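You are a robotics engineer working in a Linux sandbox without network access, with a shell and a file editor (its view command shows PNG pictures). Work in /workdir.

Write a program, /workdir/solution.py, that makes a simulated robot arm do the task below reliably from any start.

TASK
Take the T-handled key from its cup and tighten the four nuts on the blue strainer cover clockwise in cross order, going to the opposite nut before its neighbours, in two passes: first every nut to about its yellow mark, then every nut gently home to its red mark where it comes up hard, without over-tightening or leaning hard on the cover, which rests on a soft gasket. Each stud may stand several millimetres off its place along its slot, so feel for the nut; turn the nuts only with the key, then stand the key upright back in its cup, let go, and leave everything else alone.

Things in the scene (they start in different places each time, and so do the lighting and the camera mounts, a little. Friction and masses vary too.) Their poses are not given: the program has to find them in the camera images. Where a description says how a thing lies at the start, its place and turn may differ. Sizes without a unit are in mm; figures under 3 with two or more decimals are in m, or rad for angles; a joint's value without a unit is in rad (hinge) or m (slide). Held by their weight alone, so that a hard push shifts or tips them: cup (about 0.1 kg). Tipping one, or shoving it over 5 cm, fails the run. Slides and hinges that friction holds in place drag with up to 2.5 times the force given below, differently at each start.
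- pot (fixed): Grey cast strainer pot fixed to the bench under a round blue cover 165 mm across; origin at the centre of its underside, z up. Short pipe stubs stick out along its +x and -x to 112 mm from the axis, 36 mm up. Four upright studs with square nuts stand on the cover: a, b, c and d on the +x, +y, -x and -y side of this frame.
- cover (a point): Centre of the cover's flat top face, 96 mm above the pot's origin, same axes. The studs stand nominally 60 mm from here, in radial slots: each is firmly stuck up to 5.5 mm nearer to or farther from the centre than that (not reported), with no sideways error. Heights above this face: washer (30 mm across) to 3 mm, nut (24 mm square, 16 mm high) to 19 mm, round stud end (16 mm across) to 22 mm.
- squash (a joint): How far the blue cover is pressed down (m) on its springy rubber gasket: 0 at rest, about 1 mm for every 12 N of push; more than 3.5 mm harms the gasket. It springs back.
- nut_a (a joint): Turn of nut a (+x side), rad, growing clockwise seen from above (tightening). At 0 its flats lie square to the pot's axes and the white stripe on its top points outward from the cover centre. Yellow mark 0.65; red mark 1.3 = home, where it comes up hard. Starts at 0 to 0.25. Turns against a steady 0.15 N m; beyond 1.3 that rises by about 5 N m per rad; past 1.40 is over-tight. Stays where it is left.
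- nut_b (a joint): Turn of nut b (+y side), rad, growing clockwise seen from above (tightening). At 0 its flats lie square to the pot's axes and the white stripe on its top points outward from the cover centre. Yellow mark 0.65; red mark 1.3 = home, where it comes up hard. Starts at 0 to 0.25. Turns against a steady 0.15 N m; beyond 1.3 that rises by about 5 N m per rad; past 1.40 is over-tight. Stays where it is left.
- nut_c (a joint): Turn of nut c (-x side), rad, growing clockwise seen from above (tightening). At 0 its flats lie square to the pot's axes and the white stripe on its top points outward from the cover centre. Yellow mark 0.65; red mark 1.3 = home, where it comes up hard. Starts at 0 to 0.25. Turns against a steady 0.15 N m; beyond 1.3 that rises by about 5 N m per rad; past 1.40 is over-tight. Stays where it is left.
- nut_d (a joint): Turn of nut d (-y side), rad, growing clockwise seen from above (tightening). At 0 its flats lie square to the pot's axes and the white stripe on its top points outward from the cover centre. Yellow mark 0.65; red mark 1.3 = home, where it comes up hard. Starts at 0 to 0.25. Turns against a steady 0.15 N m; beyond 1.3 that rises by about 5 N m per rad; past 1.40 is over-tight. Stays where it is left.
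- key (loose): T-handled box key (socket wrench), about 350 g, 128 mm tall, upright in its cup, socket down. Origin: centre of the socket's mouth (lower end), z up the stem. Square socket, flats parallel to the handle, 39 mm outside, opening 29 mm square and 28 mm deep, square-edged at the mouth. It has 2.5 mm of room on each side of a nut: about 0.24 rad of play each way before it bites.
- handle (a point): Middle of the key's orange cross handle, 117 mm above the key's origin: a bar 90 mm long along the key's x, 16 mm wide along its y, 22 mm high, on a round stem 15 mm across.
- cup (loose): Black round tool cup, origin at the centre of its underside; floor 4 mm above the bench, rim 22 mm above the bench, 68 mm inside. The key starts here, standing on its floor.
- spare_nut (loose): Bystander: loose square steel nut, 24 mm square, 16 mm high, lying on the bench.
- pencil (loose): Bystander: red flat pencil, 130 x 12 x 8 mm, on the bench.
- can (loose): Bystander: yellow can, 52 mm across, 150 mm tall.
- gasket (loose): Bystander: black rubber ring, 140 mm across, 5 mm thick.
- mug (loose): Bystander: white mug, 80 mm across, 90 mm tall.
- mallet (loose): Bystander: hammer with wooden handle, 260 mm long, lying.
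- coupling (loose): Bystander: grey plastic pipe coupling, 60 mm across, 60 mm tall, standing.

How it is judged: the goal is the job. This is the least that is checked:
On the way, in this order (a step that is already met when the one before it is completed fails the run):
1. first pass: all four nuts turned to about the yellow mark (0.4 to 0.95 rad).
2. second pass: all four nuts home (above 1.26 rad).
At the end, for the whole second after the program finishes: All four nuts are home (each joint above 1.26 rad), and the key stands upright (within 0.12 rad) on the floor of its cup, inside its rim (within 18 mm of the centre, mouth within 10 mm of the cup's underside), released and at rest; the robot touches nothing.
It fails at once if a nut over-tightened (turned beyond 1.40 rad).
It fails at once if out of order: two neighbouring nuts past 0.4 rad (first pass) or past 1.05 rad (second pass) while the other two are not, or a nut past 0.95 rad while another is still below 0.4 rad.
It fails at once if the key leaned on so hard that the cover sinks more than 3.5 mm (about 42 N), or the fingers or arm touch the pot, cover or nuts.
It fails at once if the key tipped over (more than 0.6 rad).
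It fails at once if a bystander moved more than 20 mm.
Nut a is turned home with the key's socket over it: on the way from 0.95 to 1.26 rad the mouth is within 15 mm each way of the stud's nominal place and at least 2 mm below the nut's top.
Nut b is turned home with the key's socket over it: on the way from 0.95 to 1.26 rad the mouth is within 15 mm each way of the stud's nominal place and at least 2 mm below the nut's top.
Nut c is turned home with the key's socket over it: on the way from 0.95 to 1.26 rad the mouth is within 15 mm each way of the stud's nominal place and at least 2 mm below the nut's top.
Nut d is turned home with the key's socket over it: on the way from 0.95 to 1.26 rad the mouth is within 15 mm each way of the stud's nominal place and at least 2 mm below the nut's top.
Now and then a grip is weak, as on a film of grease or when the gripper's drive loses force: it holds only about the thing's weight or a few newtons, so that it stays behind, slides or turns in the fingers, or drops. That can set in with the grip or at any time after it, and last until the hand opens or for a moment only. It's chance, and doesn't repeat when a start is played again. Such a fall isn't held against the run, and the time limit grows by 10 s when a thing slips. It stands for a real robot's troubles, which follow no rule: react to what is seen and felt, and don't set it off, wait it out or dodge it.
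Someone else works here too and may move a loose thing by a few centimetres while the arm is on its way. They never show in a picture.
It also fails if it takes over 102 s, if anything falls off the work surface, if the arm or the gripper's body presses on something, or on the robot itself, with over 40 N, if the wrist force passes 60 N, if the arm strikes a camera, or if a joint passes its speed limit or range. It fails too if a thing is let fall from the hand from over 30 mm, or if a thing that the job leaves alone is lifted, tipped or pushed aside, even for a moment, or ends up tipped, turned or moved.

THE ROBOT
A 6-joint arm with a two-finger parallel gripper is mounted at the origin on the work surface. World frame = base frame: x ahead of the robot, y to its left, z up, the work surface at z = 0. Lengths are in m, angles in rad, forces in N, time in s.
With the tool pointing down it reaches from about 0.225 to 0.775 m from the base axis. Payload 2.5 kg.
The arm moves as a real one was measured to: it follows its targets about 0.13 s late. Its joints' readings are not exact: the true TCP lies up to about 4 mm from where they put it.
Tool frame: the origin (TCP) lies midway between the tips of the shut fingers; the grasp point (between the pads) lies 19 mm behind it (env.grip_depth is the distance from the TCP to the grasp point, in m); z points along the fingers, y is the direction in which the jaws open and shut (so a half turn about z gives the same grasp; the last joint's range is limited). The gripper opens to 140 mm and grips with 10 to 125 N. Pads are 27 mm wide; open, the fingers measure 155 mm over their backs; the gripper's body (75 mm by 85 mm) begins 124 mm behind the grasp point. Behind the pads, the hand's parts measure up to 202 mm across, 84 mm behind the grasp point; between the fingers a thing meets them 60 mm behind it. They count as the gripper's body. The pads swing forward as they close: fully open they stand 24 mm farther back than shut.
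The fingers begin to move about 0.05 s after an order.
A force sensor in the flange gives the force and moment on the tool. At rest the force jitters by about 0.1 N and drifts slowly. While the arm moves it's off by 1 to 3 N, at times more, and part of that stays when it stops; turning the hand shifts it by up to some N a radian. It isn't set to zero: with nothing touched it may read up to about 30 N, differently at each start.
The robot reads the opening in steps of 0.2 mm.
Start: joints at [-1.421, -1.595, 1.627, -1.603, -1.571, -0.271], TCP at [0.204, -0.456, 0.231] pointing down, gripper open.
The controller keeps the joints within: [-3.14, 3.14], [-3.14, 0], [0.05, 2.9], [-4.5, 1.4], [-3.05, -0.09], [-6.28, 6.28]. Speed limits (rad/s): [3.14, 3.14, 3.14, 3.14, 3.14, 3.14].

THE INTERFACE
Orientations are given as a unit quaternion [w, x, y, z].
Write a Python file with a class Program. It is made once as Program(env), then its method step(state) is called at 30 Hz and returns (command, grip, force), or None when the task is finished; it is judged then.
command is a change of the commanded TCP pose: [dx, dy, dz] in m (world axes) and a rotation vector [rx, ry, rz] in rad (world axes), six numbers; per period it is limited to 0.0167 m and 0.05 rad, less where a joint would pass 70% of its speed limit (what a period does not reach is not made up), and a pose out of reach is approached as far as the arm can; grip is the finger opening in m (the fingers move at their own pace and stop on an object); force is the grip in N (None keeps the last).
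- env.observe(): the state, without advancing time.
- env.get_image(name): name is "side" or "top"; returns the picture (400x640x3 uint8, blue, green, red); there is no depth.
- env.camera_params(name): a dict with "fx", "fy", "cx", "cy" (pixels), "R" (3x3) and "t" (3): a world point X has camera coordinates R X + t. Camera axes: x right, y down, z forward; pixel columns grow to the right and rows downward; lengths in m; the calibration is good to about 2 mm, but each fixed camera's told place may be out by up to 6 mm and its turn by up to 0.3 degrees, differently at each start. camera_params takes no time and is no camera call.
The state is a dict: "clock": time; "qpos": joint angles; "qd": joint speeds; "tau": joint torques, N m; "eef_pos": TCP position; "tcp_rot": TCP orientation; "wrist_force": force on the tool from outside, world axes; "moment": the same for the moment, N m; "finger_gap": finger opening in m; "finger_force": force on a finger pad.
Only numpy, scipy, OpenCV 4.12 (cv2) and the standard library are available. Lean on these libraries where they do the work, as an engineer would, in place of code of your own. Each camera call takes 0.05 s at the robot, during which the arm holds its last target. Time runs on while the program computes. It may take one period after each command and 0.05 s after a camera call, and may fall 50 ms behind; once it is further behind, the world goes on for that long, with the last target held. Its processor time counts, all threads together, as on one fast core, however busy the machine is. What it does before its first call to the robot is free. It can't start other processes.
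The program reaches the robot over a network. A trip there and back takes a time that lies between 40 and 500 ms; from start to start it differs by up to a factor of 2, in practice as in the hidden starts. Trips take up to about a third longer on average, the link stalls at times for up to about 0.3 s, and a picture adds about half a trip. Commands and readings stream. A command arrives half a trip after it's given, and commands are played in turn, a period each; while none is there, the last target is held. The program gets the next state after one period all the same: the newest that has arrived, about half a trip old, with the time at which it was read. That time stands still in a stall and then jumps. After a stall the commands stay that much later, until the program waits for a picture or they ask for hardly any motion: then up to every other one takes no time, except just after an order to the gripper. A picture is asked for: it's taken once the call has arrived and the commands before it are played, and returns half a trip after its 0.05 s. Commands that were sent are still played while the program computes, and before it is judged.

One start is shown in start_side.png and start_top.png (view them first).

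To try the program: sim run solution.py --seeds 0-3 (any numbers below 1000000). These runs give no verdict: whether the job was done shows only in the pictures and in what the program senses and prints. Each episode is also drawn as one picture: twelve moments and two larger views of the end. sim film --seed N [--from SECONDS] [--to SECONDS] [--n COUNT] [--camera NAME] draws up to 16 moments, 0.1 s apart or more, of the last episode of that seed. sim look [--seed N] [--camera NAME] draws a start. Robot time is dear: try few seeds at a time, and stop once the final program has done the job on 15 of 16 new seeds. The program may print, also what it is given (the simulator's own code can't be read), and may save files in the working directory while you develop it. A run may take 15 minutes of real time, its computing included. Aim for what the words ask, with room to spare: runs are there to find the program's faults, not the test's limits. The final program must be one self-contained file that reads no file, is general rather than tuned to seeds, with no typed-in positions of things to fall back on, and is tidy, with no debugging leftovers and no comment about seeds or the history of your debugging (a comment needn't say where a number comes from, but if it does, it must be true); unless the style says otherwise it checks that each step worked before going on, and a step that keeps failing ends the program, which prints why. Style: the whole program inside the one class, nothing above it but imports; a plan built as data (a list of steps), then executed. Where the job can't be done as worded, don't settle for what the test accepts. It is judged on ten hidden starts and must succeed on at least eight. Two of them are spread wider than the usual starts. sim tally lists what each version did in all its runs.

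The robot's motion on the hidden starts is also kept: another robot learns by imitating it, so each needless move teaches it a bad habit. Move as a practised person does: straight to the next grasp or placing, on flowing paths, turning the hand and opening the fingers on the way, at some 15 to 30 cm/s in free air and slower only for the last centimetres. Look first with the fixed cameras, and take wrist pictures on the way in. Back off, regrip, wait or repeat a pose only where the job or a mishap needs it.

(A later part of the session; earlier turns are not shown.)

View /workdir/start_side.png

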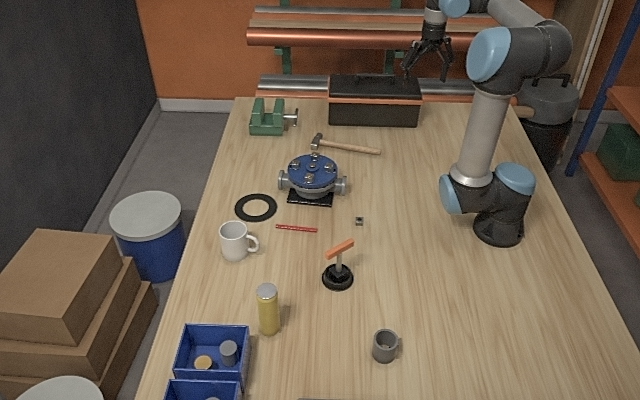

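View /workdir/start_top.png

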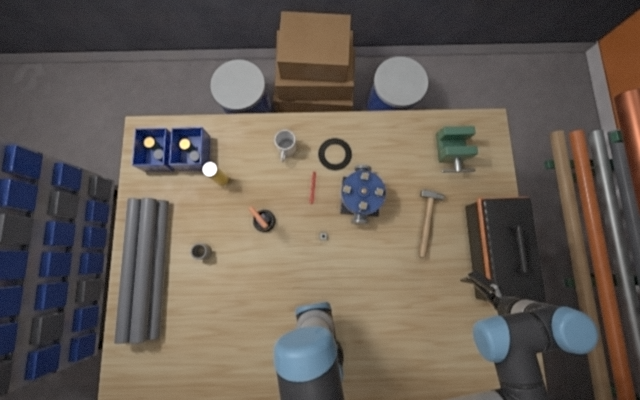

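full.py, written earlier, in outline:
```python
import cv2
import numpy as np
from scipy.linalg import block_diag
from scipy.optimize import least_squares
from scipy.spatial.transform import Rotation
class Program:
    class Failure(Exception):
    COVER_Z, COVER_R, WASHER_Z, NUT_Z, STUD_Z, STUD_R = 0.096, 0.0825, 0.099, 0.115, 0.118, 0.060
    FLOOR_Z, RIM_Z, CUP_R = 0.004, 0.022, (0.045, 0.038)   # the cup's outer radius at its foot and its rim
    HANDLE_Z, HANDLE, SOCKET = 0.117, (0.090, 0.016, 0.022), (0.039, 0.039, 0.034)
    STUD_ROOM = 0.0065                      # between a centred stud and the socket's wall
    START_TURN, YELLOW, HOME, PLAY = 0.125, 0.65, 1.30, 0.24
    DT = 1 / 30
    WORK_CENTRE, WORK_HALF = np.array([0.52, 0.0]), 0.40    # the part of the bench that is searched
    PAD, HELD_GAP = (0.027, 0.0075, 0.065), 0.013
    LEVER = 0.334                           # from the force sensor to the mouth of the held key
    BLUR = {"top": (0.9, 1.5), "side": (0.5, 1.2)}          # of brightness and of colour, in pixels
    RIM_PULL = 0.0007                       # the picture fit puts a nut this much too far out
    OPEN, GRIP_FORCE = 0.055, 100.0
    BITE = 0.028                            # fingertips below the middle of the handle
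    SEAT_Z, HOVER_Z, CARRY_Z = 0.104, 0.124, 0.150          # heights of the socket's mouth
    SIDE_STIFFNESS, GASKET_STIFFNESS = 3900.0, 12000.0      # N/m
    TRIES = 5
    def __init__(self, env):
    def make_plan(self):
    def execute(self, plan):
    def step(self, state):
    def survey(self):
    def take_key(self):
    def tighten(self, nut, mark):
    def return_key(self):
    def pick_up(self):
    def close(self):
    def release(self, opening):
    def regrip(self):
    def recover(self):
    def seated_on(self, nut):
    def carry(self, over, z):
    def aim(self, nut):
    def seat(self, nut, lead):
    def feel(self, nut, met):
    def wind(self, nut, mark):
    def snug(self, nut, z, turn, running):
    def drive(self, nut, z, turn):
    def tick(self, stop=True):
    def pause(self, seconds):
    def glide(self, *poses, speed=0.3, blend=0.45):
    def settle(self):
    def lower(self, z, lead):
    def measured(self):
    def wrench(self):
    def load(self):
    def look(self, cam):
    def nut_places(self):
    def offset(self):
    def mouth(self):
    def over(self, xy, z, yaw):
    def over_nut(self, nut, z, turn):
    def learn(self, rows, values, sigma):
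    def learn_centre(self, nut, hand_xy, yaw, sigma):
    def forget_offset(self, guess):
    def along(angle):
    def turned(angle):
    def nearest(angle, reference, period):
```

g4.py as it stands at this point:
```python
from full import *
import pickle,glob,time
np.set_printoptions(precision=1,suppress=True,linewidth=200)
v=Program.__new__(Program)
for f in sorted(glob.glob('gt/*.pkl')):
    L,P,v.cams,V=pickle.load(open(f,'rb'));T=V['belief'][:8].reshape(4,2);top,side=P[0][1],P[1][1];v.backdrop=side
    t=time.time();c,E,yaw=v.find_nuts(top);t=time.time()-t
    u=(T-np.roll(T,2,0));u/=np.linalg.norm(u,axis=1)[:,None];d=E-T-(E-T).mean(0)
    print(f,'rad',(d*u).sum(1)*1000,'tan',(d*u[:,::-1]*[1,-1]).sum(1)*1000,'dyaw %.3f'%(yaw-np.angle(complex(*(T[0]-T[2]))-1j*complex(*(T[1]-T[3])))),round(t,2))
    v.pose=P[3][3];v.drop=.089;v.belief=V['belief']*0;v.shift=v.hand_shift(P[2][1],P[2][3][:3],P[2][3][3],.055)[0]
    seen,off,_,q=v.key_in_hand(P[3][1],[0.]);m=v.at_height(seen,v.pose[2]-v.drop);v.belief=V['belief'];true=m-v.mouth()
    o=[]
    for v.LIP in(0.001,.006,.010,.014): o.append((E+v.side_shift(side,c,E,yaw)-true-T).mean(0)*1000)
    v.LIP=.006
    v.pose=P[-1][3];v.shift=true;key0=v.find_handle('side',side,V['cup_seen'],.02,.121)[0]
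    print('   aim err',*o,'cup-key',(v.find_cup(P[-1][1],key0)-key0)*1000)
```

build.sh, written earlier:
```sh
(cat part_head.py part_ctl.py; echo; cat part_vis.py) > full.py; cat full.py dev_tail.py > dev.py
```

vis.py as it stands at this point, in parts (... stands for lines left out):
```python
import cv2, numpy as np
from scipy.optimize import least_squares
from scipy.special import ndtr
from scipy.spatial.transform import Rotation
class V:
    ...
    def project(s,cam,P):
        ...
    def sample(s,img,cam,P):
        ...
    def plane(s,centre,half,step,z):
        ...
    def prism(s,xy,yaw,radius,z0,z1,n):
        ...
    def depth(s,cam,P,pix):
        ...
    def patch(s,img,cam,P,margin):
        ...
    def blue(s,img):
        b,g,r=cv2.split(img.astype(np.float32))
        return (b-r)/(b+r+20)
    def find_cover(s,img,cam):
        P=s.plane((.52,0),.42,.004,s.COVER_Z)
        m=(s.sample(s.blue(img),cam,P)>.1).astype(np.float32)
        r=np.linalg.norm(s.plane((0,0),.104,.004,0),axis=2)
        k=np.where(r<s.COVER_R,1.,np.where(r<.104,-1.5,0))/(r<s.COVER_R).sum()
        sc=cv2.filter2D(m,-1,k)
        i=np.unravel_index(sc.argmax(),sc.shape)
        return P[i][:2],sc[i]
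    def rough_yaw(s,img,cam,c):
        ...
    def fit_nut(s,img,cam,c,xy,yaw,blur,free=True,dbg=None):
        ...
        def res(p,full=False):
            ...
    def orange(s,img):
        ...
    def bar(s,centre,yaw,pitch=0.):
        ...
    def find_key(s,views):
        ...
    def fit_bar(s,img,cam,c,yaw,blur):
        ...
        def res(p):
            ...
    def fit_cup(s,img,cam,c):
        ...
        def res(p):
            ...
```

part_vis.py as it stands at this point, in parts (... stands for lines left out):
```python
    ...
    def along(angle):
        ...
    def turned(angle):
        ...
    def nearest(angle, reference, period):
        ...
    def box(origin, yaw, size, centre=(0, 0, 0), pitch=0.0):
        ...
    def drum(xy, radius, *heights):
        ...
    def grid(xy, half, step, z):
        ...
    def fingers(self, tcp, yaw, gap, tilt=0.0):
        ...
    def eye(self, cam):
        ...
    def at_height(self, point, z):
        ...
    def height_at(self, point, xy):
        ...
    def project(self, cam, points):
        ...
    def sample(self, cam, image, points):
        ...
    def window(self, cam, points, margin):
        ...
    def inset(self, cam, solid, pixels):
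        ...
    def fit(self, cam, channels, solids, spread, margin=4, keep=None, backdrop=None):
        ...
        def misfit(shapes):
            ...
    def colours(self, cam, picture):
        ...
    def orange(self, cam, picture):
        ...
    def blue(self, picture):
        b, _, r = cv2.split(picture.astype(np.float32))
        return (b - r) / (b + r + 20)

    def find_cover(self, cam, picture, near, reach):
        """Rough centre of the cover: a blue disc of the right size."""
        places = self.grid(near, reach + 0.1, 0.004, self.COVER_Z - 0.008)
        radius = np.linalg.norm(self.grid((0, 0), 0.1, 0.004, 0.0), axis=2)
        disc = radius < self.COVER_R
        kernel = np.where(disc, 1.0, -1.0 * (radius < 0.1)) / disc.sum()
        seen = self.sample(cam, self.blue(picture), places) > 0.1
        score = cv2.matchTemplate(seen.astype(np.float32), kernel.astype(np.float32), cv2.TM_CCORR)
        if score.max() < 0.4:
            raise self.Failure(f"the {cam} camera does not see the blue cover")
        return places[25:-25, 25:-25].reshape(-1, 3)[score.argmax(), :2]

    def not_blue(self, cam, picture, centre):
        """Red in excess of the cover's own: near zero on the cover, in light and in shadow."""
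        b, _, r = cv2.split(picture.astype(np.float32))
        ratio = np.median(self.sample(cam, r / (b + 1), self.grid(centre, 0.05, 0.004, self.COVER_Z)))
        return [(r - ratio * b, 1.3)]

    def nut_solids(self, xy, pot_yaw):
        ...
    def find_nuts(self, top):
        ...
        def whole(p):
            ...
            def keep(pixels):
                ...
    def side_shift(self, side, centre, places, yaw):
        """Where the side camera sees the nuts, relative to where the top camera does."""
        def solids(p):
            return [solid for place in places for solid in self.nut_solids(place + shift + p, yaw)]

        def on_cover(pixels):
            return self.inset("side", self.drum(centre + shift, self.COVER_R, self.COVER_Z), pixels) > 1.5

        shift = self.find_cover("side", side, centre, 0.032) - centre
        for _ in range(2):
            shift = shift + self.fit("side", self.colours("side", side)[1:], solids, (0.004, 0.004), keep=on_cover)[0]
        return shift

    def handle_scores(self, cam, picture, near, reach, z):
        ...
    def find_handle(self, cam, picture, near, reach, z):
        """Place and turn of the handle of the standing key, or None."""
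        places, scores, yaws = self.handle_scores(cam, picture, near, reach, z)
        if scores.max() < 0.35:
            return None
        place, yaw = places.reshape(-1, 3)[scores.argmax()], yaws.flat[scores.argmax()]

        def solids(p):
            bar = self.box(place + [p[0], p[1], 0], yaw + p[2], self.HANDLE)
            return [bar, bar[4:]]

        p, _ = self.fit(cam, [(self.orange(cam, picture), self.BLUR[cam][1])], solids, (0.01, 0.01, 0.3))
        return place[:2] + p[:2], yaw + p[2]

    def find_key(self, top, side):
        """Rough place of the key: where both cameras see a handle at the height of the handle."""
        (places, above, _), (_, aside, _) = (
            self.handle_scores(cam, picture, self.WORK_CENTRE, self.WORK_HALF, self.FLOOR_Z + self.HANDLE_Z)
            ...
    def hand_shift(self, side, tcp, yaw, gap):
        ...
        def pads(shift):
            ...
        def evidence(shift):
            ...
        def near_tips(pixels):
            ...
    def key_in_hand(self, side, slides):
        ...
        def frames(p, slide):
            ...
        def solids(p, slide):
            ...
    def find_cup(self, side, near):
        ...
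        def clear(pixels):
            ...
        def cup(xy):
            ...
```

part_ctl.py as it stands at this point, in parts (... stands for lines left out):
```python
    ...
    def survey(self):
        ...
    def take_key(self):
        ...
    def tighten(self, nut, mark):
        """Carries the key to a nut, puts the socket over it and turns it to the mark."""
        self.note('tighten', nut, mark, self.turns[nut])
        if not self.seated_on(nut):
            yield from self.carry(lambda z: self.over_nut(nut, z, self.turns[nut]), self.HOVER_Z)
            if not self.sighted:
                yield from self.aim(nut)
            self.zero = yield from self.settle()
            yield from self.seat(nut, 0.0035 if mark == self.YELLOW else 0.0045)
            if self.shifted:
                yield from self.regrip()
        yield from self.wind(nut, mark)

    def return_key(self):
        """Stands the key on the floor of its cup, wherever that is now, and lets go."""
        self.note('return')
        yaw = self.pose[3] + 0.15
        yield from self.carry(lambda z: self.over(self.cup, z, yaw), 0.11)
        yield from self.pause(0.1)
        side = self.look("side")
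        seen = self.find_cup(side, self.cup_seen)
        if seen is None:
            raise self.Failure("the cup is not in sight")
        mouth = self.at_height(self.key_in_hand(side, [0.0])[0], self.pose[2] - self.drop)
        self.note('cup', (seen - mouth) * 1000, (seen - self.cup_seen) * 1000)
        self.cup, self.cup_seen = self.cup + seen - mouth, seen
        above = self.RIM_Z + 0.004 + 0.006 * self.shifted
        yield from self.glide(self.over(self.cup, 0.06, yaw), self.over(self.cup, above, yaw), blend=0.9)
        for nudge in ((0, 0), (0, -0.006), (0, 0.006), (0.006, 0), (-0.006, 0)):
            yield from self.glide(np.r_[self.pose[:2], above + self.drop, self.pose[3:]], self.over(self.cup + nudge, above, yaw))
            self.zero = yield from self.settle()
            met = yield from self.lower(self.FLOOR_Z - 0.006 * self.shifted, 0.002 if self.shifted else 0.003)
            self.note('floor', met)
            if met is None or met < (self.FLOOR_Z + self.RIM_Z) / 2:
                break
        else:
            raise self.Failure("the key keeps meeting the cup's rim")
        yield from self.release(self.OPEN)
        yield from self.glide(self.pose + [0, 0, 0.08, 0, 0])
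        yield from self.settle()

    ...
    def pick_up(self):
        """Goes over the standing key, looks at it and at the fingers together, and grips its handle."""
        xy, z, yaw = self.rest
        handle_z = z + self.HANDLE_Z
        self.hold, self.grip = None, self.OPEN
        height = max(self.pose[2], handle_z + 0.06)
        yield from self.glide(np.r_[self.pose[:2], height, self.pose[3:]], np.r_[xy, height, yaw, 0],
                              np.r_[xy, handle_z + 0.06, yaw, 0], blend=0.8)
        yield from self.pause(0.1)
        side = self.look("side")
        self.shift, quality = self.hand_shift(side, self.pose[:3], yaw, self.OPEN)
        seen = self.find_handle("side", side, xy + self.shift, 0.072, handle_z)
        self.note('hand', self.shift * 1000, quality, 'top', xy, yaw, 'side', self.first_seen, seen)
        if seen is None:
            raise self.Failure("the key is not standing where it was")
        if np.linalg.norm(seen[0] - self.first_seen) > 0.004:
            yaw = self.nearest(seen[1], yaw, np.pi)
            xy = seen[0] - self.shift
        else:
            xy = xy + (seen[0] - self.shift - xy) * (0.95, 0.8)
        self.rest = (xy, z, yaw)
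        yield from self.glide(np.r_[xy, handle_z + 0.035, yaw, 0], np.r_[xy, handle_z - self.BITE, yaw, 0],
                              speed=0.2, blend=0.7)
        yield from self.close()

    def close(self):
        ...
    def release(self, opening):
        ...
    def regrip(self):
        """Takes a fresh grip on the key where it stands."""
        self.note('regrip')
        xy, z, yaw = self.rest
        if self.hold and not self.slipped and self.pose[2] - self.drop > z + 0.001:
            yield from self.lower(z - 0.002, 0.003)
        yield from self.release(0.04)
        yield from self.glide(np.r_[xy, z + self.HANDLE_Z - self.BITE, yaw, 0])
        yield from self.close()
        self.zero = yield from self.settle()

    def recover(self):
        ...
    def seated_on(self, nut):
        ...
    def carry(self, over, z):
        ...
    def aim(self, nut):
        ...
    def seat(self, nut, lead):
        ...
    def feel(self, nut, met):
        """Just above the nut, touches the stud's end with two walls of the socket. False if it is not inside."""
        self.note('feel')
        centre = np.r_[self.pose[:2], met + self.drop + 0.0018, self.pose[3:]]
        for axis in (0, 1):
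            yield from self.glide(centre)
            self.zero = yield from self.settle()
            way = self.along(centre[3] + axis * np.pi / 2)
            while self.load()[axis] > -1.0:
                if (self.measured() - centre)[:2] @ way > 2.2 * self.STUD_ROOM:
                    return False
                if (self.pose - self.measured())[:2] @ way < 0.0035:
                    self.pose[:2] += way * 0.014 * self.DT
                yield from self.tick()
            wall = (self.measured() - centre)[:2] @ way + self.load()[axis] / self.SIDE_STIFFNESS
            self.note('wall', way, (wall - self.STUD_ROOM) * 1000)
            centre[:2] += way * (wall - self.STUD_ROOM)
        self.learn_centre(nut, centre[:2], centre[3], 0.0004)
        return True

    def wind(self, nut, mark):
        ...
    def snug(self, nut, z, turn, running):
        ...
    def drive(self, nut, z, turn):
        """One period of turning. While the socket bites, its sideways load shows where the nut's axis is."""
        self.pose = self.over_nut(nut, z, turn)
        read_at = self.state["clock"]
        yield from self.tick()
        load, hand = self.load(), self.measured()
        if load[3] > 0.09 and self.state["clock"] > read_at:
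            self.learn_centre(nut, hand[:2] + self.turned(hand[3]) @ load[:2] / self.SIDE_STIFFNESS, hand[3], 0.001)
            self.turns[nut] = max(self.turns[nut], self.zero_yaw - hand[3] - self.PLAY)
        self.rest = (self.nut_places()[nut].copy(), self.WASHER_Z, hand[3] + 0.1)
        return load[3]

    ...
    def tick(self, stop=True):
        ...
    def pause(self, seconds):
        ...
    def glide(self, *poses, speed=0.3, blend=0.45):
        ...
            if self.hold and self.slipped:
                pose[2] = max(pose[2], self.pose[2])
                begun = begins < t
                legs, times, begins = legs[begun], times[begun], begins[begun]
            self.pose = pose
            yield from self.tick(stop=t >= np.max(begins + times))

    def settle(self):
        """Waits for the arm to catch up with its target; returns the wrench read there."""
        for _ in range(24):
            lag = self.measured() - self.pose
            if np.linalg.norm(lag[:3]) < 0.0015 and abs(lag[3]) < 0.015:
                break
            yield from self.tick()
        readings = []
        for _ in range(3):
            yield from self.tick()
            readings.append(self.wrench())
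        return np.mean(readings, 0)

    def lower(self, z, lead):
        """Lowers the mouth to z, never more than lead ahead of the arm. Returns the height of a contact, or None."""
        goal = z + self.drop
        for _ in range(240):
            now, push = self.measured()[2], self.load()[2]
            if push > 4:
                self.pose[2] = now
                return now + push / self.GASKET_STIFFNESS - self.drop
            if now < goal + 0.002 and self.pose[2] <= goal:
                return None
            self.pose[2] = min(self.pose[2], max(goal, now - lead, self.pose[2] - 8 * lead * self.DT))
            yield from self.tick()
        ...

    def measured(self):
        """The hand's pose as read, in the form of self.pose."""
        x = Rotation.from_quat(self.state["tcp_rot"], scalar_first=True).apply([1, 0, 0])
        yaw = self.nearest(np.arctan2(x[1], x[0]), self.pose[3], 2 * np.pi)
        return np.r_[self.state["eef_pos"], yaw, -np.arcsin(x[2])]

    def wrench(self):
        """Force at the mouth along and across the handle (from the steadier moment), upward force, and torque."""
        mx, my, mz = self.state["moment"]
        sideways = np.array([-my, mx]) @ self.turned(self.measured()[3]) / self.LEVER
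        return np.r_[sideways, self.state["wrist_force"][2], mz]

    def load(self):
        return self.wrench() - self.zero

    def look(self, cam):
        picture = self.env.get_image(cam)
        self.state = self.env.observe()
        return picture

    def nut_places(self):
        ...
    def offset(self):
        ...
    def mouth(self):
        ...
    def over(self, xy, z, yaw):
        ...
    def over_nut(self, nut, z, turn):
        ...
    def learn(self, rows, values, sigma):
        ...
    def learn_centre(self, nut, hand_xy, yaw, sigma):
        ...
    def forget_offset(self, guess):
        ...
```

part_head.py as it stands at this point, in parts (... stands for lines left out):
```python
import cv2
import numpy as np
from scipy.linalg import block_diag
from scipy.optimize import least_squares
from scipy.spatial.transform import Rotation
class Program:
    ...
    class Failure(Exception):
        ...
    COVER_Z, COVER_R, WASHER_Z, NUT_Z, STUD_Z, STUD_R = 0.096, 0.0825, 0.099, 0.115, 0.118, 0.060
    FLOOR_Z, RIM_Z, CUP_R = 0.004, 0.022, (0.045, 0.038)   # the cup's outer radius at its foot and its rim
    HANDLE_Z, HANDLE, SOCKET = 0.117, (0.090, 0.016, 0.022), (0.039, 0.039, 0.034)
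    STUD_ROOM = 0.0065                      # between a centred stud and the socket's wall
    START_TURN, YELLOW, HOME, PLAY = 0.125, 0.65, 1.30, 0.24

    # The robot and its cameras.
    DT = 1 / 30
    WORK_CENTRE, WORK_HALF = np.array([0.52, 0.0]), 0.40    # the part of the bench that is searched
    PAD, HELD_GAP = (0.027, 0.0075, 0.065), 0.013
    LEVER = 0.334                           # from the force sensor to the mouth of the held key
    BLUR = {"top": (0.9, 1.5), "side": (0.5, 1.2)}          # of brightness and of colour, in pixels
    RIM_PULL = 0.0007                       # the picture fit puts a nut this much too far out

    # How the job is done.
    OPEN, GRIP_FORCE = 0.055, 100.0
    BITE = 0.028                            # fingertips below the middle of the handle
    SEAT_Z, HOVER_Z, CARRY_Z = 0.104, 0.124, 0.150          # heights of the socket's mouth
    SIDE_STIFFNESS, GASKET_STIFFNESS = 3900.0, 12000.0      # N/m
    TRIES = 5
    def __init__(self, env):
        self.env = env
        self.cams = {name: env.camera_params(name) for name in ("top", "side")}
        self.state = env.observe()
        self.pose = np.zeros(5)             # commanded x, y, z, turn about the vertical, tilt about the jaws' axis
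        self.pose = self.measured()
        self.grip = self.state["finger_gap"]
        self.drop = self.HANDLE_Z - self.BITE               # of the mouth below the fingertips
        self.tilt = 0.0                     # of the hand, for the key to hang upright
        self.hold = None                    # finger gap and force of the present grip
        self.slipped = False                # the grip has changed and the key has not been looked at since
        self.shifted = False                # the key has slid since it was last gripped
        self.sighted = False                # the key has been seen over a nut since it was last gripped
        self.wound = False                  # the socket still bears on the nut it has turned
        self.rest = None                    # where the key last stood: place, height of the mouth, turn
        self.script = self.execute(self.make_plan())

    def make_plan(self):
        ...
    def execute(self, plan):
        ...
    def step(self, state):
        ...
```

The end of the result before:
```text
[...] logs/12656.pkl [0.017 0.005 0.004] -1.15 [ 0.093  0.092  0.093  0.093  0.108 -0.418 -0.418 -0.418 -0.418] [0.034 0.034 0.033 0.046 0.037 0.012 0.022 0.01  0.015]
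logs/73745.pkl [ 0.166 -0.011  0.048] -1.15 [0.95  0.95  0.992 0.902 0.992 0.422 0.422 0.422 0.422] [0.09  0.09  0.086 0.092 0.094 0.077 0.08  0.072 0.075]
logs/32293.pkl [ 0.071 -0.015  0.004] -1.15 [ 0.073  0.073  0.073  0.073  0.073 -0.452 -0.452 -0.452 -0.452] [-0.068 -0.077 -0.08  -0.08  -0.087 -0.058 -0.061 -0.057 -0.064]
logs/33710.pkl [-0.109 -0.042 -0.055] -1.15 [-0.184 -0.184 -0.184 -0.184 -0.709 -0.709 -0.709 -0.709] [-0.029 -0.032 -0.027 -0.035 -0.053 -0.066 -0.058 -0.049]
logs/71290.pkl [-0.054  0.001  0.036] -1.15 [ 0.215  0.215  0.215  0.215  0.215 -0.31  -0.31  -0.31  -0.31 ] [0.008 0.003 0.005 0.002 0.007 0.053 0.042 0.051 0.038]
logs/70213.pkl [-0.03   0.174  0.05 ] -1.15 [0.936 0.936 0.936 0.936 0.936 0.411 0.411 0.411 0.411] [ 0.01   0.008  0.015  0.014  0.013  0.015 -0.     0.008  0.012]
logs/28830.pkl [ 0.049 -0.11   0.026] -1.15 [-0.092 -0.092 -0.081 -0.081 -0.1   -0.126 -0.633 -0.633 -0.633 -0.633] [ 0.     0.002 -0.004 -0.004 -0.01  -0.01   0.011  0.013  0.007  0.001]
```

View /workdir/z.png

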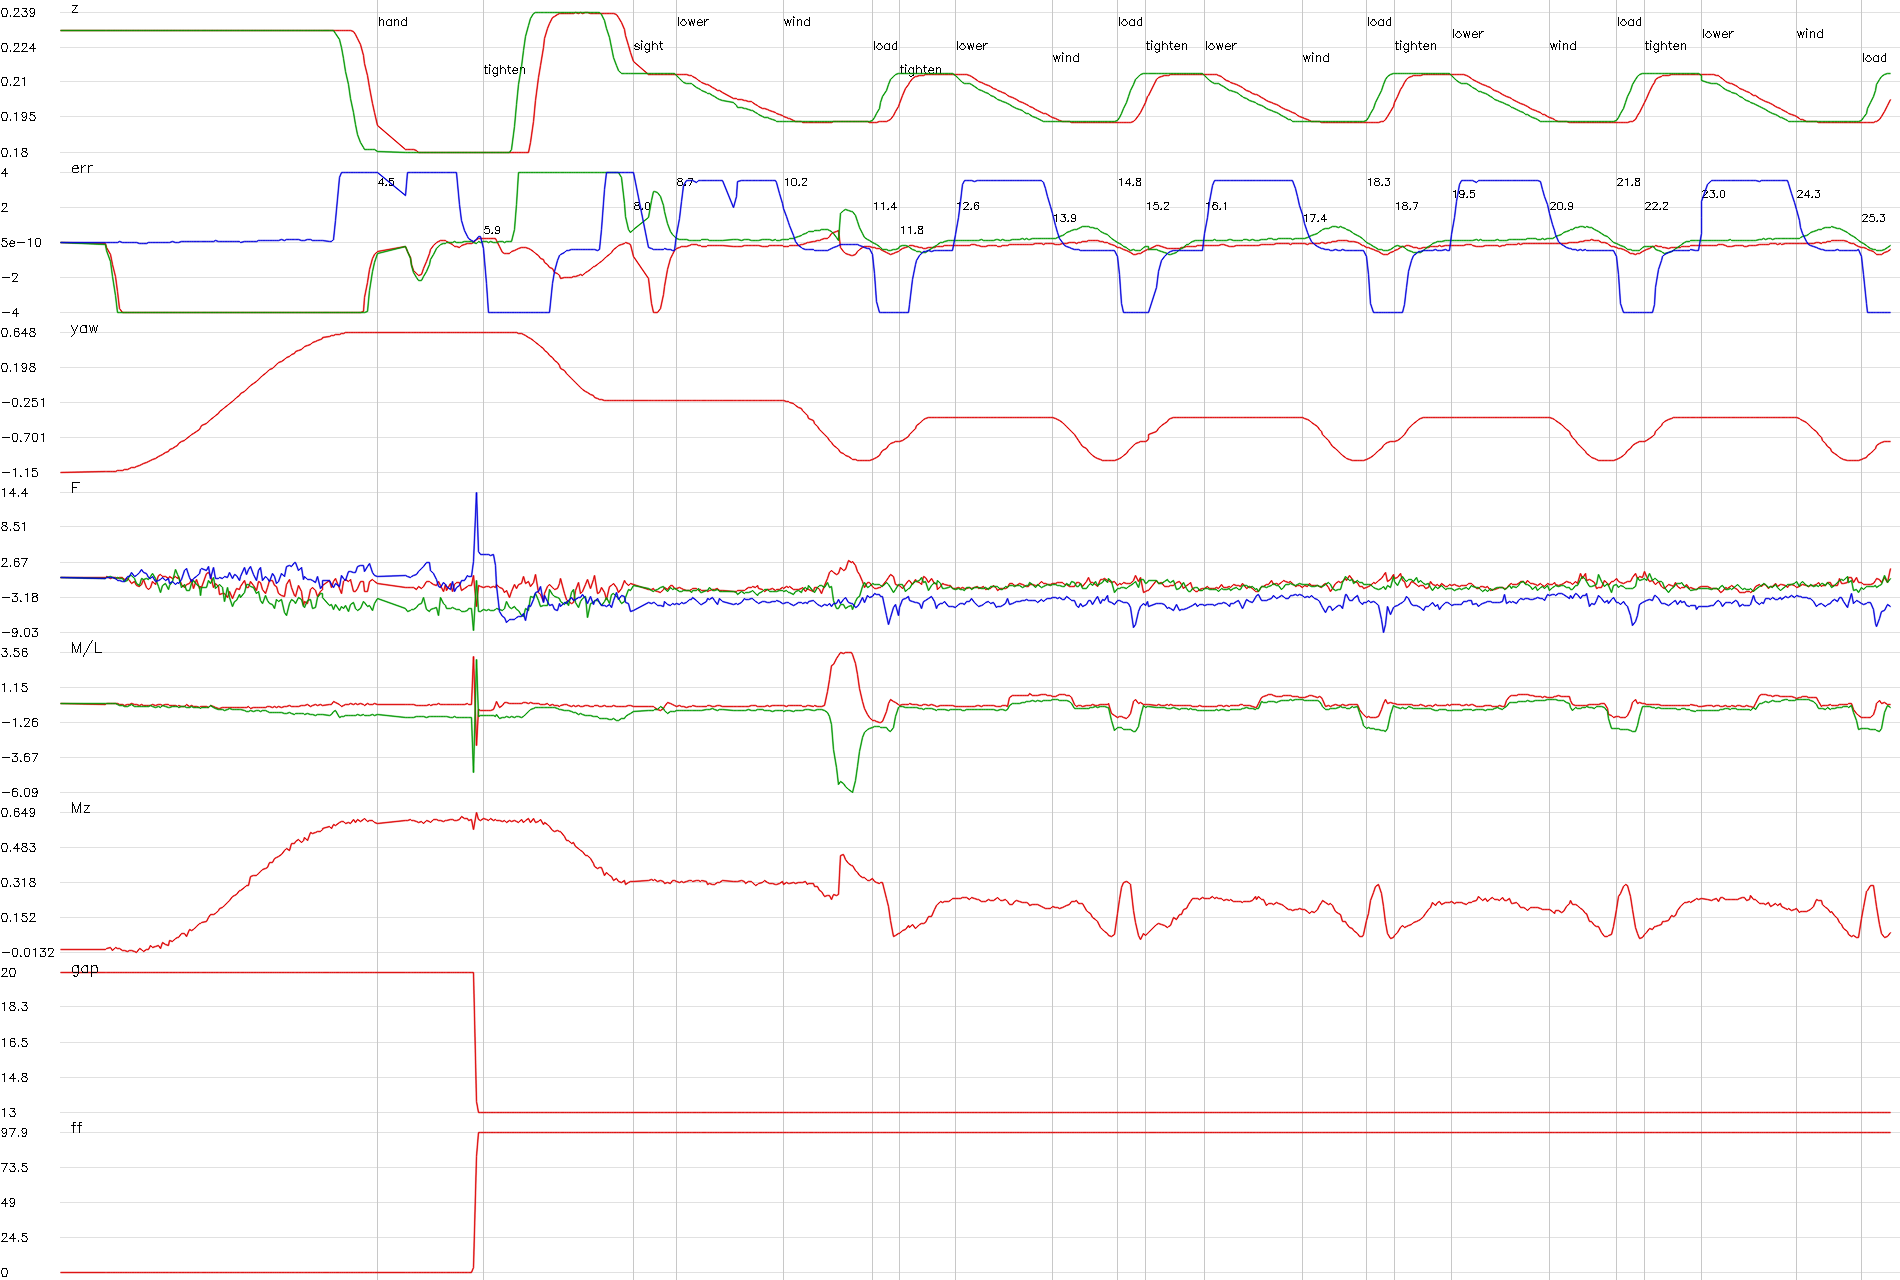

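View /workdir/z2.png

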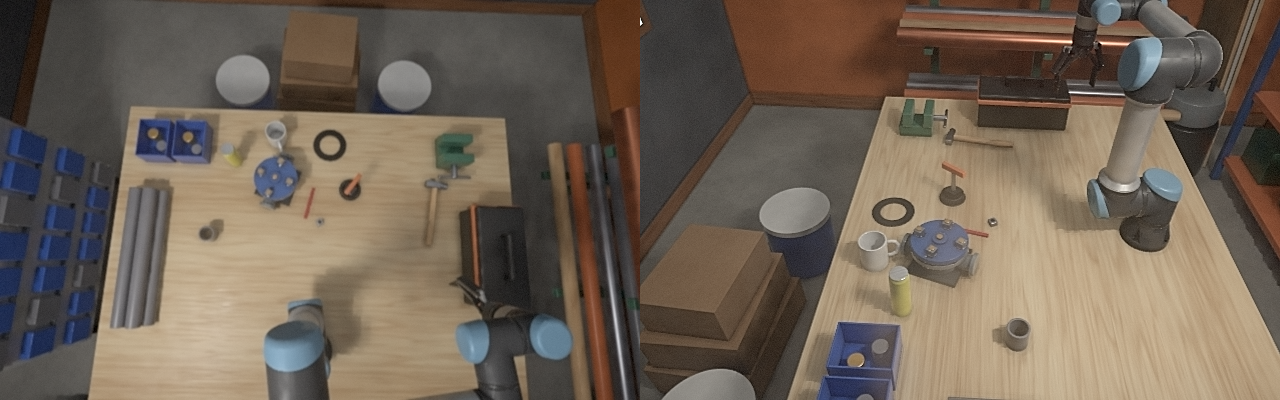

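```bash
cd /workdir; python3 - <<'E'
s=open('part_vis.py').read()
a=s.index("    def blue(");b=s.index("    def find_cover")
s=s[:a]+s[b:]
s=s.replace('''        seen = self.sample(cam, self.blue(picture), places) > 0.1
        score = cv2.matchTemplate(seen.astype(np.float32), kernel''','''        b, _, r = cv2.split(picture.astype(np.float32))
        blue = np.maximum(self.sample(cam, (b - r) / (b + r + 20), places), 0)
        blue = np.minimum(blue / max(0.4 * np.percentile(blue, 99), 0.03), 1)
        score = cv2.matchTemplate(blue.astype(np.float32), kernel''')
open('part_vis.py','w').write(s)
s=open('part_ctl.py').read()
s=s.replace("""        yield from self.close()
        self.zero = yield from self.settle()
""","""        yield from self.close()
""")
s=s.replace("""            yield from self.lower(z - 0.002, 0.003)
""","""            yield from self.lower(z - 0.002, 0.0025)
""")
s=s.replace("self.zero = yield from self.settle()","yield from self.tare()")
a=s.index("    def settle");b=s.index("    def lower")
s=s[:a]+'''    def settle(self):
        """Waits for the arm to catch up with its target."""
        for _ in range(24):
            lag = self.measured() - self.pose
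            if np.linalg.norm(lag[:3]) < 0.0015 and abs(lag[3]) < 0.015:
                return
            yield from self.tick()

    def tare(self):
        """Zeroes the force sensor in free air. All such readings together give its drift with the hand's turn."""
        yield from self.settle()
        readings = []
        for _ in range(3):
            yield from self.tick()
            readings.append(self.wrench())
        self.zeros.append(np.r_[self.pose[3], np.mean(readings, 0)])
        zeros = self.zeros - np.mean(self.zeros, 0)
        self.drift = zeros[:, 0] @ zeros[:, 1:] / (zeros[:, 0] @ zeros[:, 0] + 0.005) * (1, 1, 0, 1)

'''+s[b:]
a=s.index("    def wrench");b=s.index("    def look")
s=s[:a]+'''    def wrench(self):
        """Force at the mouth in x and y (from the moment, which is steadier), upward force, and torque."""
        mx, my, mz = self.state["moment"]
        return np.array([-my / self.LEVER, mx / self.LEVER, self.state["wrist_force"][2], mz])

    def load(self):
        yaw, *zero = self.zeros[-1]
        return self.wrench() - zero - self.drift * (self.measured()[3] - yaw)

'''+s[b:]
s=s.replace("self.load()[axis]","self.load()[:2] @ way").replace("self.turned(hand[3]) @ load[:2] / self.SIDE","load[:2] / self.SIDE")
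s=s.replace("self.learn_centre(nut, hand[:2] + load[:2] / self.SIDE_STIFFNESS, hand[3], 0.001)","centre = hand[:2] + load[:2] / self.SIDE_STIFFNESS\n            self.learn_centre(nut, centre, hand[3], 0.001)")
open('part_ctl.py','w').write(s)
s=open('part_head.py').read()
s=s.replace("        self.script =","        self.zeros = [np.r_[self.pose[3], self.wrench()]]   # the hand's turn and the wrench, read in free air\n        self.drift = np.zeros(4)\n        self.script =")
open('part_head.py','w').write(s)
E
sh build.sh; cp logs/*.pkl gt/; cat > g4.py <<'E'
from full import *
import pickle,glob,time
np.set_printoptions(precision=1,suppress=True,linewidth=200)
v=Program.__new__(Program);o=[];A=[]
for f in sorted(glob.glob('gt/*.pkl')):
    L,P,v.cams,V=pickle.load(open(f,'rb'));top,side=P[0][1],P[1][1];v.backdrop=side
    c,E,yaw=v.find_nuts(top);sh=v.side_shift(side,c,E,yaw)
    if len(L)<1200: print(f,sh*1000);continue
    T=V['belief'][:8].reshape(4,2)
    u=(T-np.roll(T,2,0));u/=np.linalg.norm(u,axis=1)[:,None];d=E-T-(E-T).mean(0)
    v.pose=P[3][3];v.drop=.089;v.belief=V['belief']*0;hs=v.shift=v.hand_shift(P[2][1],P[2][3][:3],P[2][3][3],.055)[0]
    seen,off,_,q=v.key_in_hand(P[3][1],[0.]);m=v.at_height(seen,v.pose[2]-v.drop);v.belief=V['belief'];true=m-v.mouth()
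    err=(E+sh-true-T)[0]*1000;A.append(err);y=v.pose[3];lag=(P[3][2]['eef_pos']-v.pose[:3])*1000
    v.pose=P[-1][3];v.shift=true;key0=v.find_handle('side',P[2][1],V['cup_seen'],.02,.121)[0];cs=v.find_cup(P[-1][1],key0)
    print(f,'rad',(d*u).sum(1)*1000,'tan',(d*u[:,::-1]*[1,-1]).sum(1)*1000,'aim',err,'yaw %.2f'%y,'lag',lag,'off',v.offset()*1000,'cup-key',(cs-key0)*1000,key0*100)
    u,w=v.project('side',np.r_[cs,.01]).astype(int);cc=[cv2.resize((255*(im[w-24:w+24,u-24:u+24]/255)**.6).astype(np.uint8),None,fx=6,fy=6,interpolation=2) for im in(P[2][1],P[-1][1])]
    for k in cc:
      for s in [np.vstack([v.drum(cs,.045,0),v.drum(cs,.038,.022)]),v.drum(cs,.034,.022)]: cv2.polylines(k,[cv2.convexHull(((v.project('side',s)-[u-24,w-24]+.5)*6).astype(np.int32))],True,(0,255,0))
    o+=cc
while len(o)%6:o.append(o[0]*0)
cv2.imwrite('z.png',np.vstack([np.hstack(o[i:i+6]) for i in range(0,len(o),6)]));print(np.mean(A,0),np.std(A,0))
E
python3 g4.py
```

View /workdir/z.png

```text
gt/12656.pkl rad [-0.3  0.2 -0.4  0.1] tan [ 0.   0.3 -0.   0.5] aim [0.7 1.3] yaw 0.09 lag [-0.2  0.2 -0.1] off [6.5 0.1] cup-key [ 2.9 -4.7] [61.4 29.1]
gt/28830.pkl rad [-0.1 -0.  -0.4  0.4] tan [-0.1 -0.5  0.3 -0.2] aim [0.9 2.2] yaw -0.09 lag [-0.2 -0.   0.1] off [-2.1  0.6] cup-key [0.7 1.9] [ 61.4 -16.1]
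gt/32293.pkl rad [1.  0.1 0.1 0.2] tan [ 0.  -0.5  0.1  0.3] aim [2.3 0.2] yaw 0.07 lag [-0.3 -0.  -0. ] off [-3.7 -0.9] cup-key [1.9 7.1] [ 46.4 -17. ]
gt/32829.pkl rad [0.3 1.5 0.5 0.6] tan [ 0.7 -0.1 -0.2 -0.3] aim [ 2.2 -0.1] yaw -0.29 lag [-0.3  0.  -0. ] off [ 0.8 -2.1] cup-key [ 3.8 -1.2] [51.7 -7.1]
gt/33710.pkl rad [-0.2 -0.3 -0.2 -0.3] tan [-0.2  0.  -0.2  0. ] aim [-0.3  1.1] yaw -0.18 lag [-0.2  0.1 -0.4] off [-2.8 -1.1] cup-key [-2.   2.6] [46.2 26.7]
gt/46921.pkl [-1.3 12.7]
gt/56096.pkl [3.6 3.7]
gt/69004.pkl rad [0.8 0.5 0.3 0. ] tan [ 0.6 -0.3  0.1  0.1] aim [3.3 1.5] yaw 0.38 lag [-0.2  0.1 -0.3] off [ 0.4 -0.1] cup-key [-1.6 -1.5] [41.6  5.9]
gt/70213.pkl rad [ 0.5 -0.6  0.1  0.1] tan [-0.5  0.1  0.2  0.6] aim [1.1 2.2] yaw 0.94 lag [-0.3 -0.   0.3] off [ 1.  -0.6] cup-key [2.3 7. ] [ 48.8 -21.1]
gt/71290.pkl rad [ 0.4  0.8 -0.2  0.3] tan [ 0.7 -0.3  0.3  0.3] aim [ 3.6 -1.7] yaw 0.22 lag [-0.3  0.1 -0.1] off [-1.1 -1.8] cup-key [-0.7 -0.8] [45.4  8.1]
gt/73745.pkl rad [ 0.4 -0.2  0.  -0.1] tan [ 0.3 -0.1  0.4  0.2] aim [1.7 0.5] yaw 0.95 lag [-0.3  0.1 -0.1] off [-0.6 -1.4] cup-key [1.7 0.2] [ 47.3 -13. ]
gt/80672.pkl rad [0.9 0.1 0.7 0.2] tan [ 0.1 -0.3  0.3 -0.1] aim [1.3 3.2] yaw -0.26 lag [-0.4 -0.   0. ] off [-1.6 -1. ] cup-key [0.7 8. ] [ 45.8 -23.5]
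[1.7 1. ] [1.1 1.3]
```

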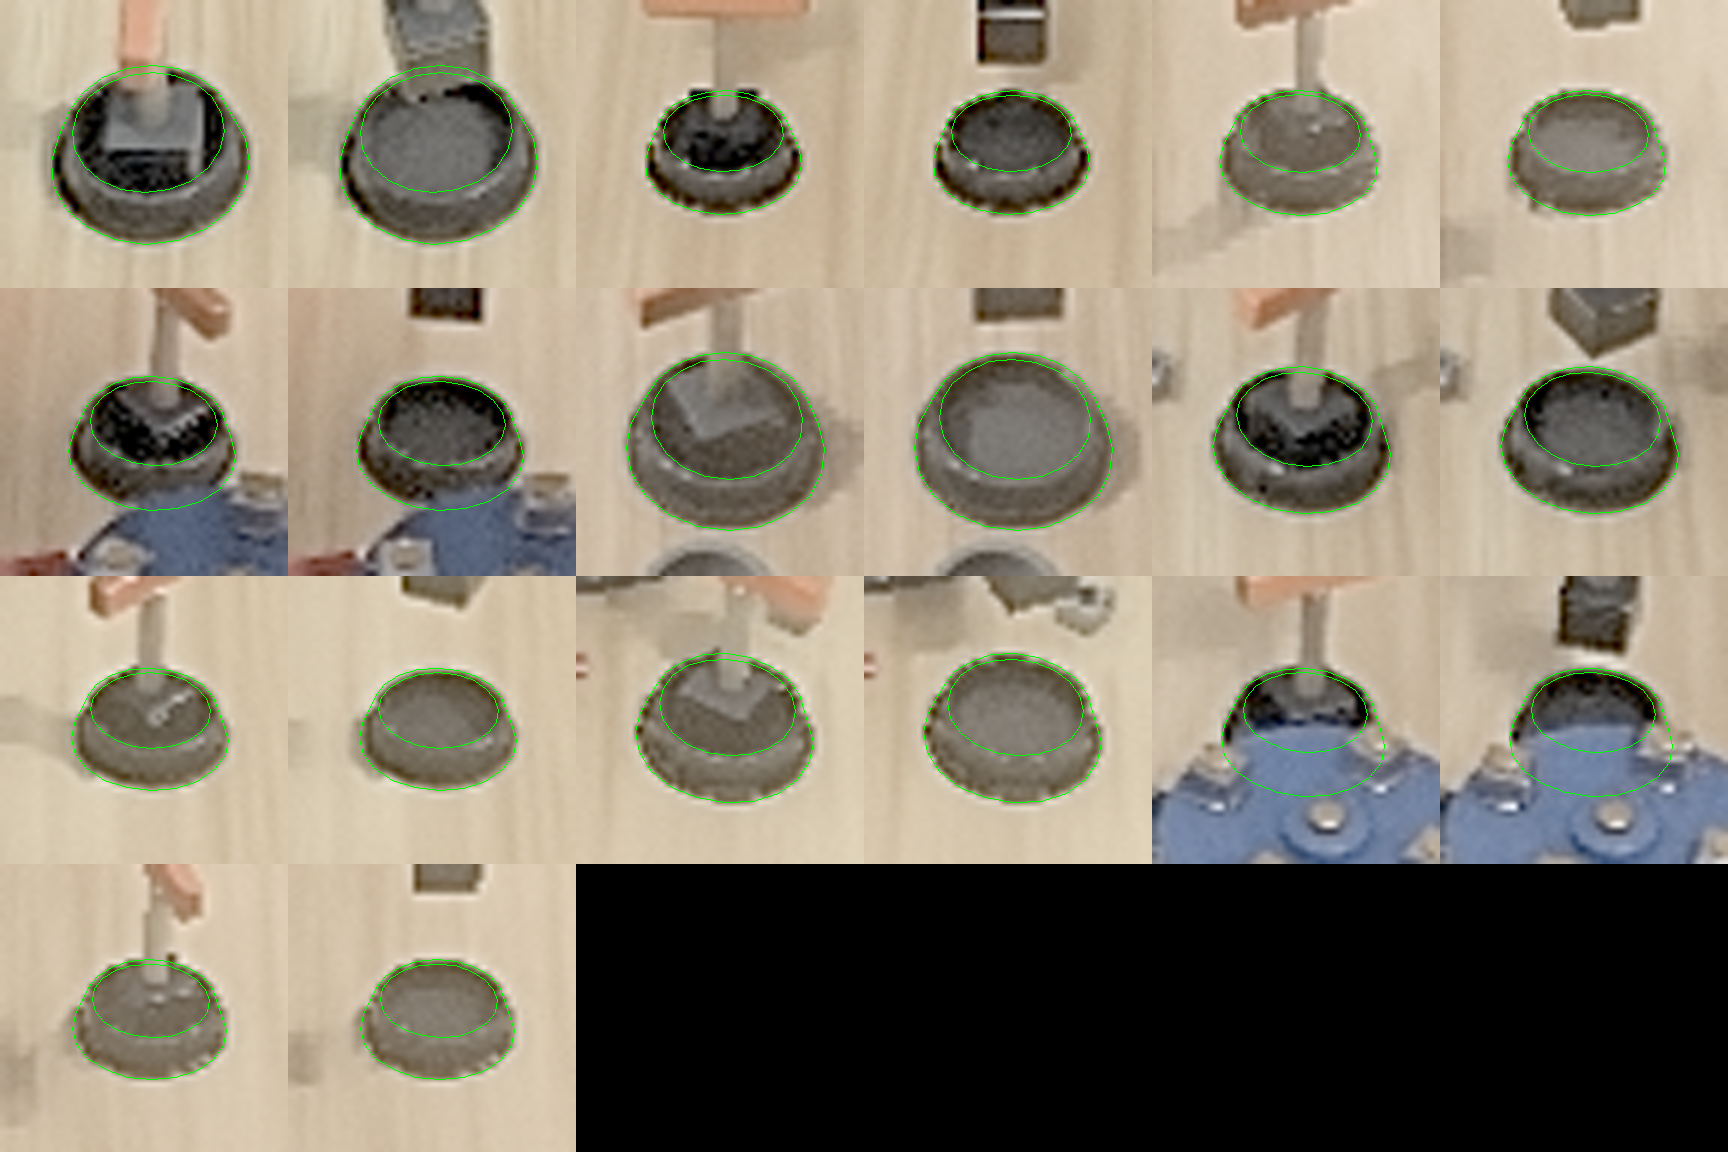

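```bash
cd /workdir; python3 - <<'E'
s=open('part_vis.py').read()
s=s.replace('''        p, _ = self.fit(cam, [(self.orange(cam, picture), self.BLUR[cam][1])], solids, (0.01, 0.01, 0.3))
''','''        orange = self.orange(cam, picture)
        faint = 0.3 * self.sample(cam, orange, self.grid(place, 0.008, 0.004, z)).max()     # as on a wooden shaft
        p, _ = self.fit(cam, [(np.maximum(orange - faint, 0), self.BLUR[cam][1])], solids, (0.01, 0.01, 0.3))
''').replace("        return shift\n","        return shift - self.SIDE_BIAS\n")
open('part_vis.py','w').write(s)
s=open('part_head.py').read()
s=s.replace("    RIM_PULL = 0.0007                       # the picture fit puts a nut this much too far out\n","    RIM_PULL, SIDE_BIAS = 0.0009, (0.0017, 0.0010)          # mean errors of the nut fits against touch: top (outward), side\n")
open('part_head.py','w').write(s)
s=open('part_ctl.py').read()
s=s.replace("self.first_seen) > 0.004","self.first_seen) > 0.008")
open('part_ctl.py','w').write(s)
E
sh build.sh; cat > g6.py <<'E'
from full import *
import pickle,glob
np.set_printoptions(precision=2,suppress=True,linewidth=200)
v=Program.__new__(Program)
for f in sorted(glob.glob('gt/*.pkl')):
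    L,P,v.cams,V=pickle.load(open(f,'rb'));top,side=P[0][1],P[1][1]
    k=v.find_key(top,side);a=v.find_handle('top',top,k,.012,.121);b=v.find_handle('side',side,k,.032,.121)
    if len(L)<1200: continue
    c=v.find_handle('side',P[2][1],k,.072,.121)
    print(f,(c[0]-b[0])*1000,np.array([b[1]-a[1],c[1]-a[1]]),(V['cup_seen']-c[0])*1000,v.handle_scores('top',top,k,.012,.121)[1].max().round(2),v.handle_scores('side',P[2][1],k,.03,.121)[1].max().round(2))
E
python3 g6.py
cat > fault_tail.py <<'E'
Dev=Program
class Program(Dev):
    phase=0;n=0;count=0
    def note(s,*a):
        if a[0]==FAULT[1]:
            s.count+=1
            if s.count==FAULT[2] and s.phase==0: s.phase=1
        super().note(*a)
    def step(s,st):
        kind=FAULT[0]
        if s.phase==1:
            s.n+=1
            if s.n>FAULT[3]: s.phase=2;s.n=0;s.z0=st['eef_pos'][2];print('INJECT',FAULT,st['clock'])
        if s.phase==2 and kind=='stay' and s.grip==0:
            st=dict(st,finger_gap=.013032,finger_force=98.)
        r=super().step(st)
        if s.phase==2 and r is not None:
            s.n+=1
            if s.grip>0: s.phase=3
            elif kind=='stay':
                if st['eef_pos'][2]>s.z0+.03: s.phase=3
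                return r[0],.018,r[2]
            elif kind=='blip':
                if s.n>=FAULT[4]: s.phase=3
                return r[0],.0165,r[2]
            elif kind=='open': return r[0],.021,r[2]
            elif kind=='weak': return r[0],r[1],10.
        return r
E
mk(){ (cat dev.py; echo "FAULT=$2"; cat fault_tail.py) > f_$1.py; sim run f_$1.py --seeds $3 | grep -vE " (load|wall) |^1 run" > f_$1.txt; }
mk a "('stay','tighten',1,0)" 5; mk b "('stay','tighten',3,0)" 10; mk c "('blip','tighten',2,22,3)" 7;  mk d "('open','wind',6,18)" 9; cat f_[abcd].txt
```

```text
gt/12656.pkl [-0.01 -0.02] [0.01 0.01] [ 2.94 -5.39] 0.71 0.82
gt/28830.pkl [0.09 0.02] [-0.01 -0.01] [-0.36  8.47] 0.67 0.8
gt/32293.pkl [ -0.66 -19.1 ] [0.03 0.01] [ 2.34 12.89] 0.72 0.79
gt/32829.pkl [ 0.2  10.58] [-0.06 -0.04] [ 4.2  -6.92] 0.58 0.77
gt/33710.pkl [-0.15  0.52] [ 0.01 -0.01] [-2.11 -3.52] 0.68 0.77
gt/69004.pkl [ 0.2  -0.05] [0.03 0.03] [-2.63 -4.7 ] 0.64 0.83
gt/70213.pkl [-1.42  0.53] [0.12 0.11] [1.67 6.93] 0.76 0.77
gt/71290.pkl [-0.09 -0.08] [-0.03 -0.03] [-1.97 -0.43] 0.64 0.83
gt/73745.pkl [-0.01  0.03] [0.01 0.01] [ 1.63 10.6 ] 0.72 0.84
gt/80672.pkl [-0.04  3.86] [-0.03 -0.04] [0.2  1.79] 0.59 0.77
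seed 5: ran (64.39 s, 0.51 s of it while the program computed)
  peaks (forces smoothed over 0.04 s; joint_speed as a share of its limit): {'wrist_N': 7.54, 'joint_speed': 0.54}
  printed:
    4.7 hand [1.64  1.438] 0.7118 top [0.572 0.118] 0.6365 side [0.583 0.119] (array([0.58, 0.13]), np.float64(0.6118955463586718))
    6.0 closed 13.032 98.3907
    INJECT ('stay', 'tighten', 1, 0) 6.0
    tighten[0, 0.65]: the key slipped in the fingers
    8.0 recover 0.0 0.0
    9.9 hand [0.187 0.251] 0.797 top [0.578 0.129] 0.6119 side [0.583 0.119] (array([0.575, 0.133]), np.float64(0.5970273414348476))
    11.2 closed 13.032 98.0973
    13.5 sight -9.4784 0.0074 -0.0028 0.8404 [ 8.064 -2.926]
    14.9 met 0.1147
    38.4 home 1.6003 0.3295 0.1965 [ 0.617 -0.754 -1.068  0.526]
    44.4 home 1.5975 0.3826 0.2063 [ 0.655 -0.783  0.091  0.589]
    50.3 home 1.6003 0.4217 0.1849 [ 0.655 -0.625 -0.275  0.607]
    56.5 home 1.6003 0.3408 0.2258 [ 0.673 -0.718 -0.317  0.567]
    59.3 cup [-6.331 -8.158] [-4.428 -5.801]
    62.0 floor None
    done: four nuts home, key back in its cup
    logs/56096.pkl
seed 5 drawn, picture: /workdir/pics/film_28_5.png
seed 10: ran (62.53 s, 1.13 s of it while the program computed)
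  peaks (forces smoothed over 0.04 s; joint_speed as a share of its limit): {'wrist_N': 13.2, 'joint_speed': 0.52}
  printed:
    3.7 hand [-1.318 12.617] 0.9297 top [ 0.606 -0.133] -0.6303 side [ 0.608 -0.13 ] (array([ 0.608, -0.13 ]), np.float64(2.4708579982850143))
    5.2 closed 13.032 98.2362
    7.7 sight -3.5371 1.7041 0.0051 0.8585 [ 0.546 -1.597]
    INJECT ('stay', 'tighten', 3, 0) 15.0083
    tighten[1, 0.65]: the key slipped in the fingers
    16.3 recover 0.0 0.0
    17.4 hand [ 0.032 14.391] 0.8511 top [0.571 0.173] -1.0348 side [ 0.608 -0.13 ] (array([0.567, 0.197]), np.float64(2.008966835516634))
    18.8 closed 13.032 98.572
    20.3 sight 10.0973 1.0835 -0.0267 0.7417 [-10.589   7.013]
    tighten[1, 0.65]: the key slipped in the fingers
    22.3 recover 15.023 27.7593
    22.5 slid 1.5449 8.1101 -0.029 0.736
    tighten[1, 0.65]: the key slipped in the fingers
    22.8 recover 12.489 102.3796
    22.9 slid 1.3075 8.3948 -0.0269 0.7375
    28.5 regrip
    30.1 closed 13.032 99.1437
    32.9 sight 0.252 5.7602 -0.0207 0.84 [-0.099 -2.907]
    37.2 home 1.6003 0.512 0.2123 [ 0.574 -0.069  0.094  0.724]
    43.3 home 1.6003 0.5104 0.2187 [ 0.587 -0.071  0.352  0.729]
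    49.4 home 1.606 0.5312 0.1978 [0.564 0.057 1.241 0.729]
    55.3 home 1.5805 0.3616 0.1916 [ 0.633 -0.01   0.748  0.553]
    57.5 cup [3.467 1.968] [4.82 5.28]
    60.1 floor 0.0064
    done: four nuts home, key back in its cup
    logs/46921.pkl
seed 10 drawn, picture: /workdir/pics/film_29_10.png
seed 7: ran (68.1 s, 0.92 s of it while the program computed)
  peaks (forces smoothed over 0.04 s; joint_speed as a share of its limit): {'wrist_N': 22.82, 'joint_speed': 0.52}
  printed:
    5.2 hand [2.441 1.379] 0.8447 top [0.456 0.264] 0.4169 side [0.462 0.272] (array([0.462, 0.273]), np.float64(0.4069641118539888))
    6.5 closed 13.032 98.7531
    9.8 sight -2.6081 0.6278 0.0119 0.8499 [-0.155 -1.986]
    INJECT ('blip', 'tighten', 2, 22, 3) 14.3417
    tighten[2, 0.65]: the key slipped in the fingers
    15.0 recover 10.136 101.068
    15.3 slid 27.1826 2.9634 -0.0293 0.8935
    18.2 met 0.1101
    22.2 regrip
    24.0 closed 13.032 99.177
    26.9 sight -1.9154 3.2619 -0.0669 0.8079 [-1.727 -1.016]
    40.5 home 1.5947 0.3092 0.1685 [ 0.139 -0.347  0.261  0.478]
    46.7 home 1.5862 0.2519 0.1668 [ 0.261 -0.357  0.201  0.419]
    52.7 home 1.589 0.2474 0.1678 [ 0.306 -0.277  0.111  0.415]
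    59.0 home 1.5862 0.2357 0.1922 [ 0.24  -0.451  0.192  0.428]
    62.6 cup [-0.624 -3.567] [-1.886 -2.057]
    65.5 floor 0.0071
    done: four nuts home, key back in its cup
    logs/33710.pkl
seed 7 drawn, picture: /workdir/pics/film_30_7.png
seed 9: ran (57.3 s, 0.66 s of it while the program computed)
  peaks (forces smoothed over 0.04 s; joint_speed as a share of its limit): {'wrist_N': 28.58, 'joint_speed': 0.5}
  printed:
    4.0 hand [ 5.522 15.093] 0.6569 top [0.456 0.068] -0.5602 side [0.455 0.081] (array([0.453, 0.072]), np.float64(2.5714737736527185))
    5.4 closed 13.032 97.6474
    7.5 sight -5.1434 1.1563 0.0142 0.671 [-4.271 -6.813]
    29.4 home 1.6032 0.3041 0.2142 [ 0.525 -0.312  0.331  0.518]
    INJECT ('open', 'wind', 6, 18) 33.05
    tighten[2, 1.3]: the key slipped in the fingers
    33.6 recover 20.996 8.9874
    33.6 regrip
    34.9 closed 12.851 99.7847
    37.7 home 1.606 0.4281 0.1575 [ 0.255 -0.481  2.7    0.586]
    39.5 sight 1.6883 2.7093 -0.0731 0.644 [-2.488 -0.015]
    44.0 home 1.5947 0.2911 0.1711 [ 0.427 -0.443  0.206  0.462]
    49.8 home 1.5777 0.1514 0.1649 [ 0.458 -0.362  0.173  0.316]
    52.1 cup [0.156 5.595] [0.137 8.682]
    54.8 floor 0.0076
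    done: four nuts home, key back in its cup
    logs/71290.pkl
seed 9 drawn, picture: /workdir/pics/film_31_9.png
```

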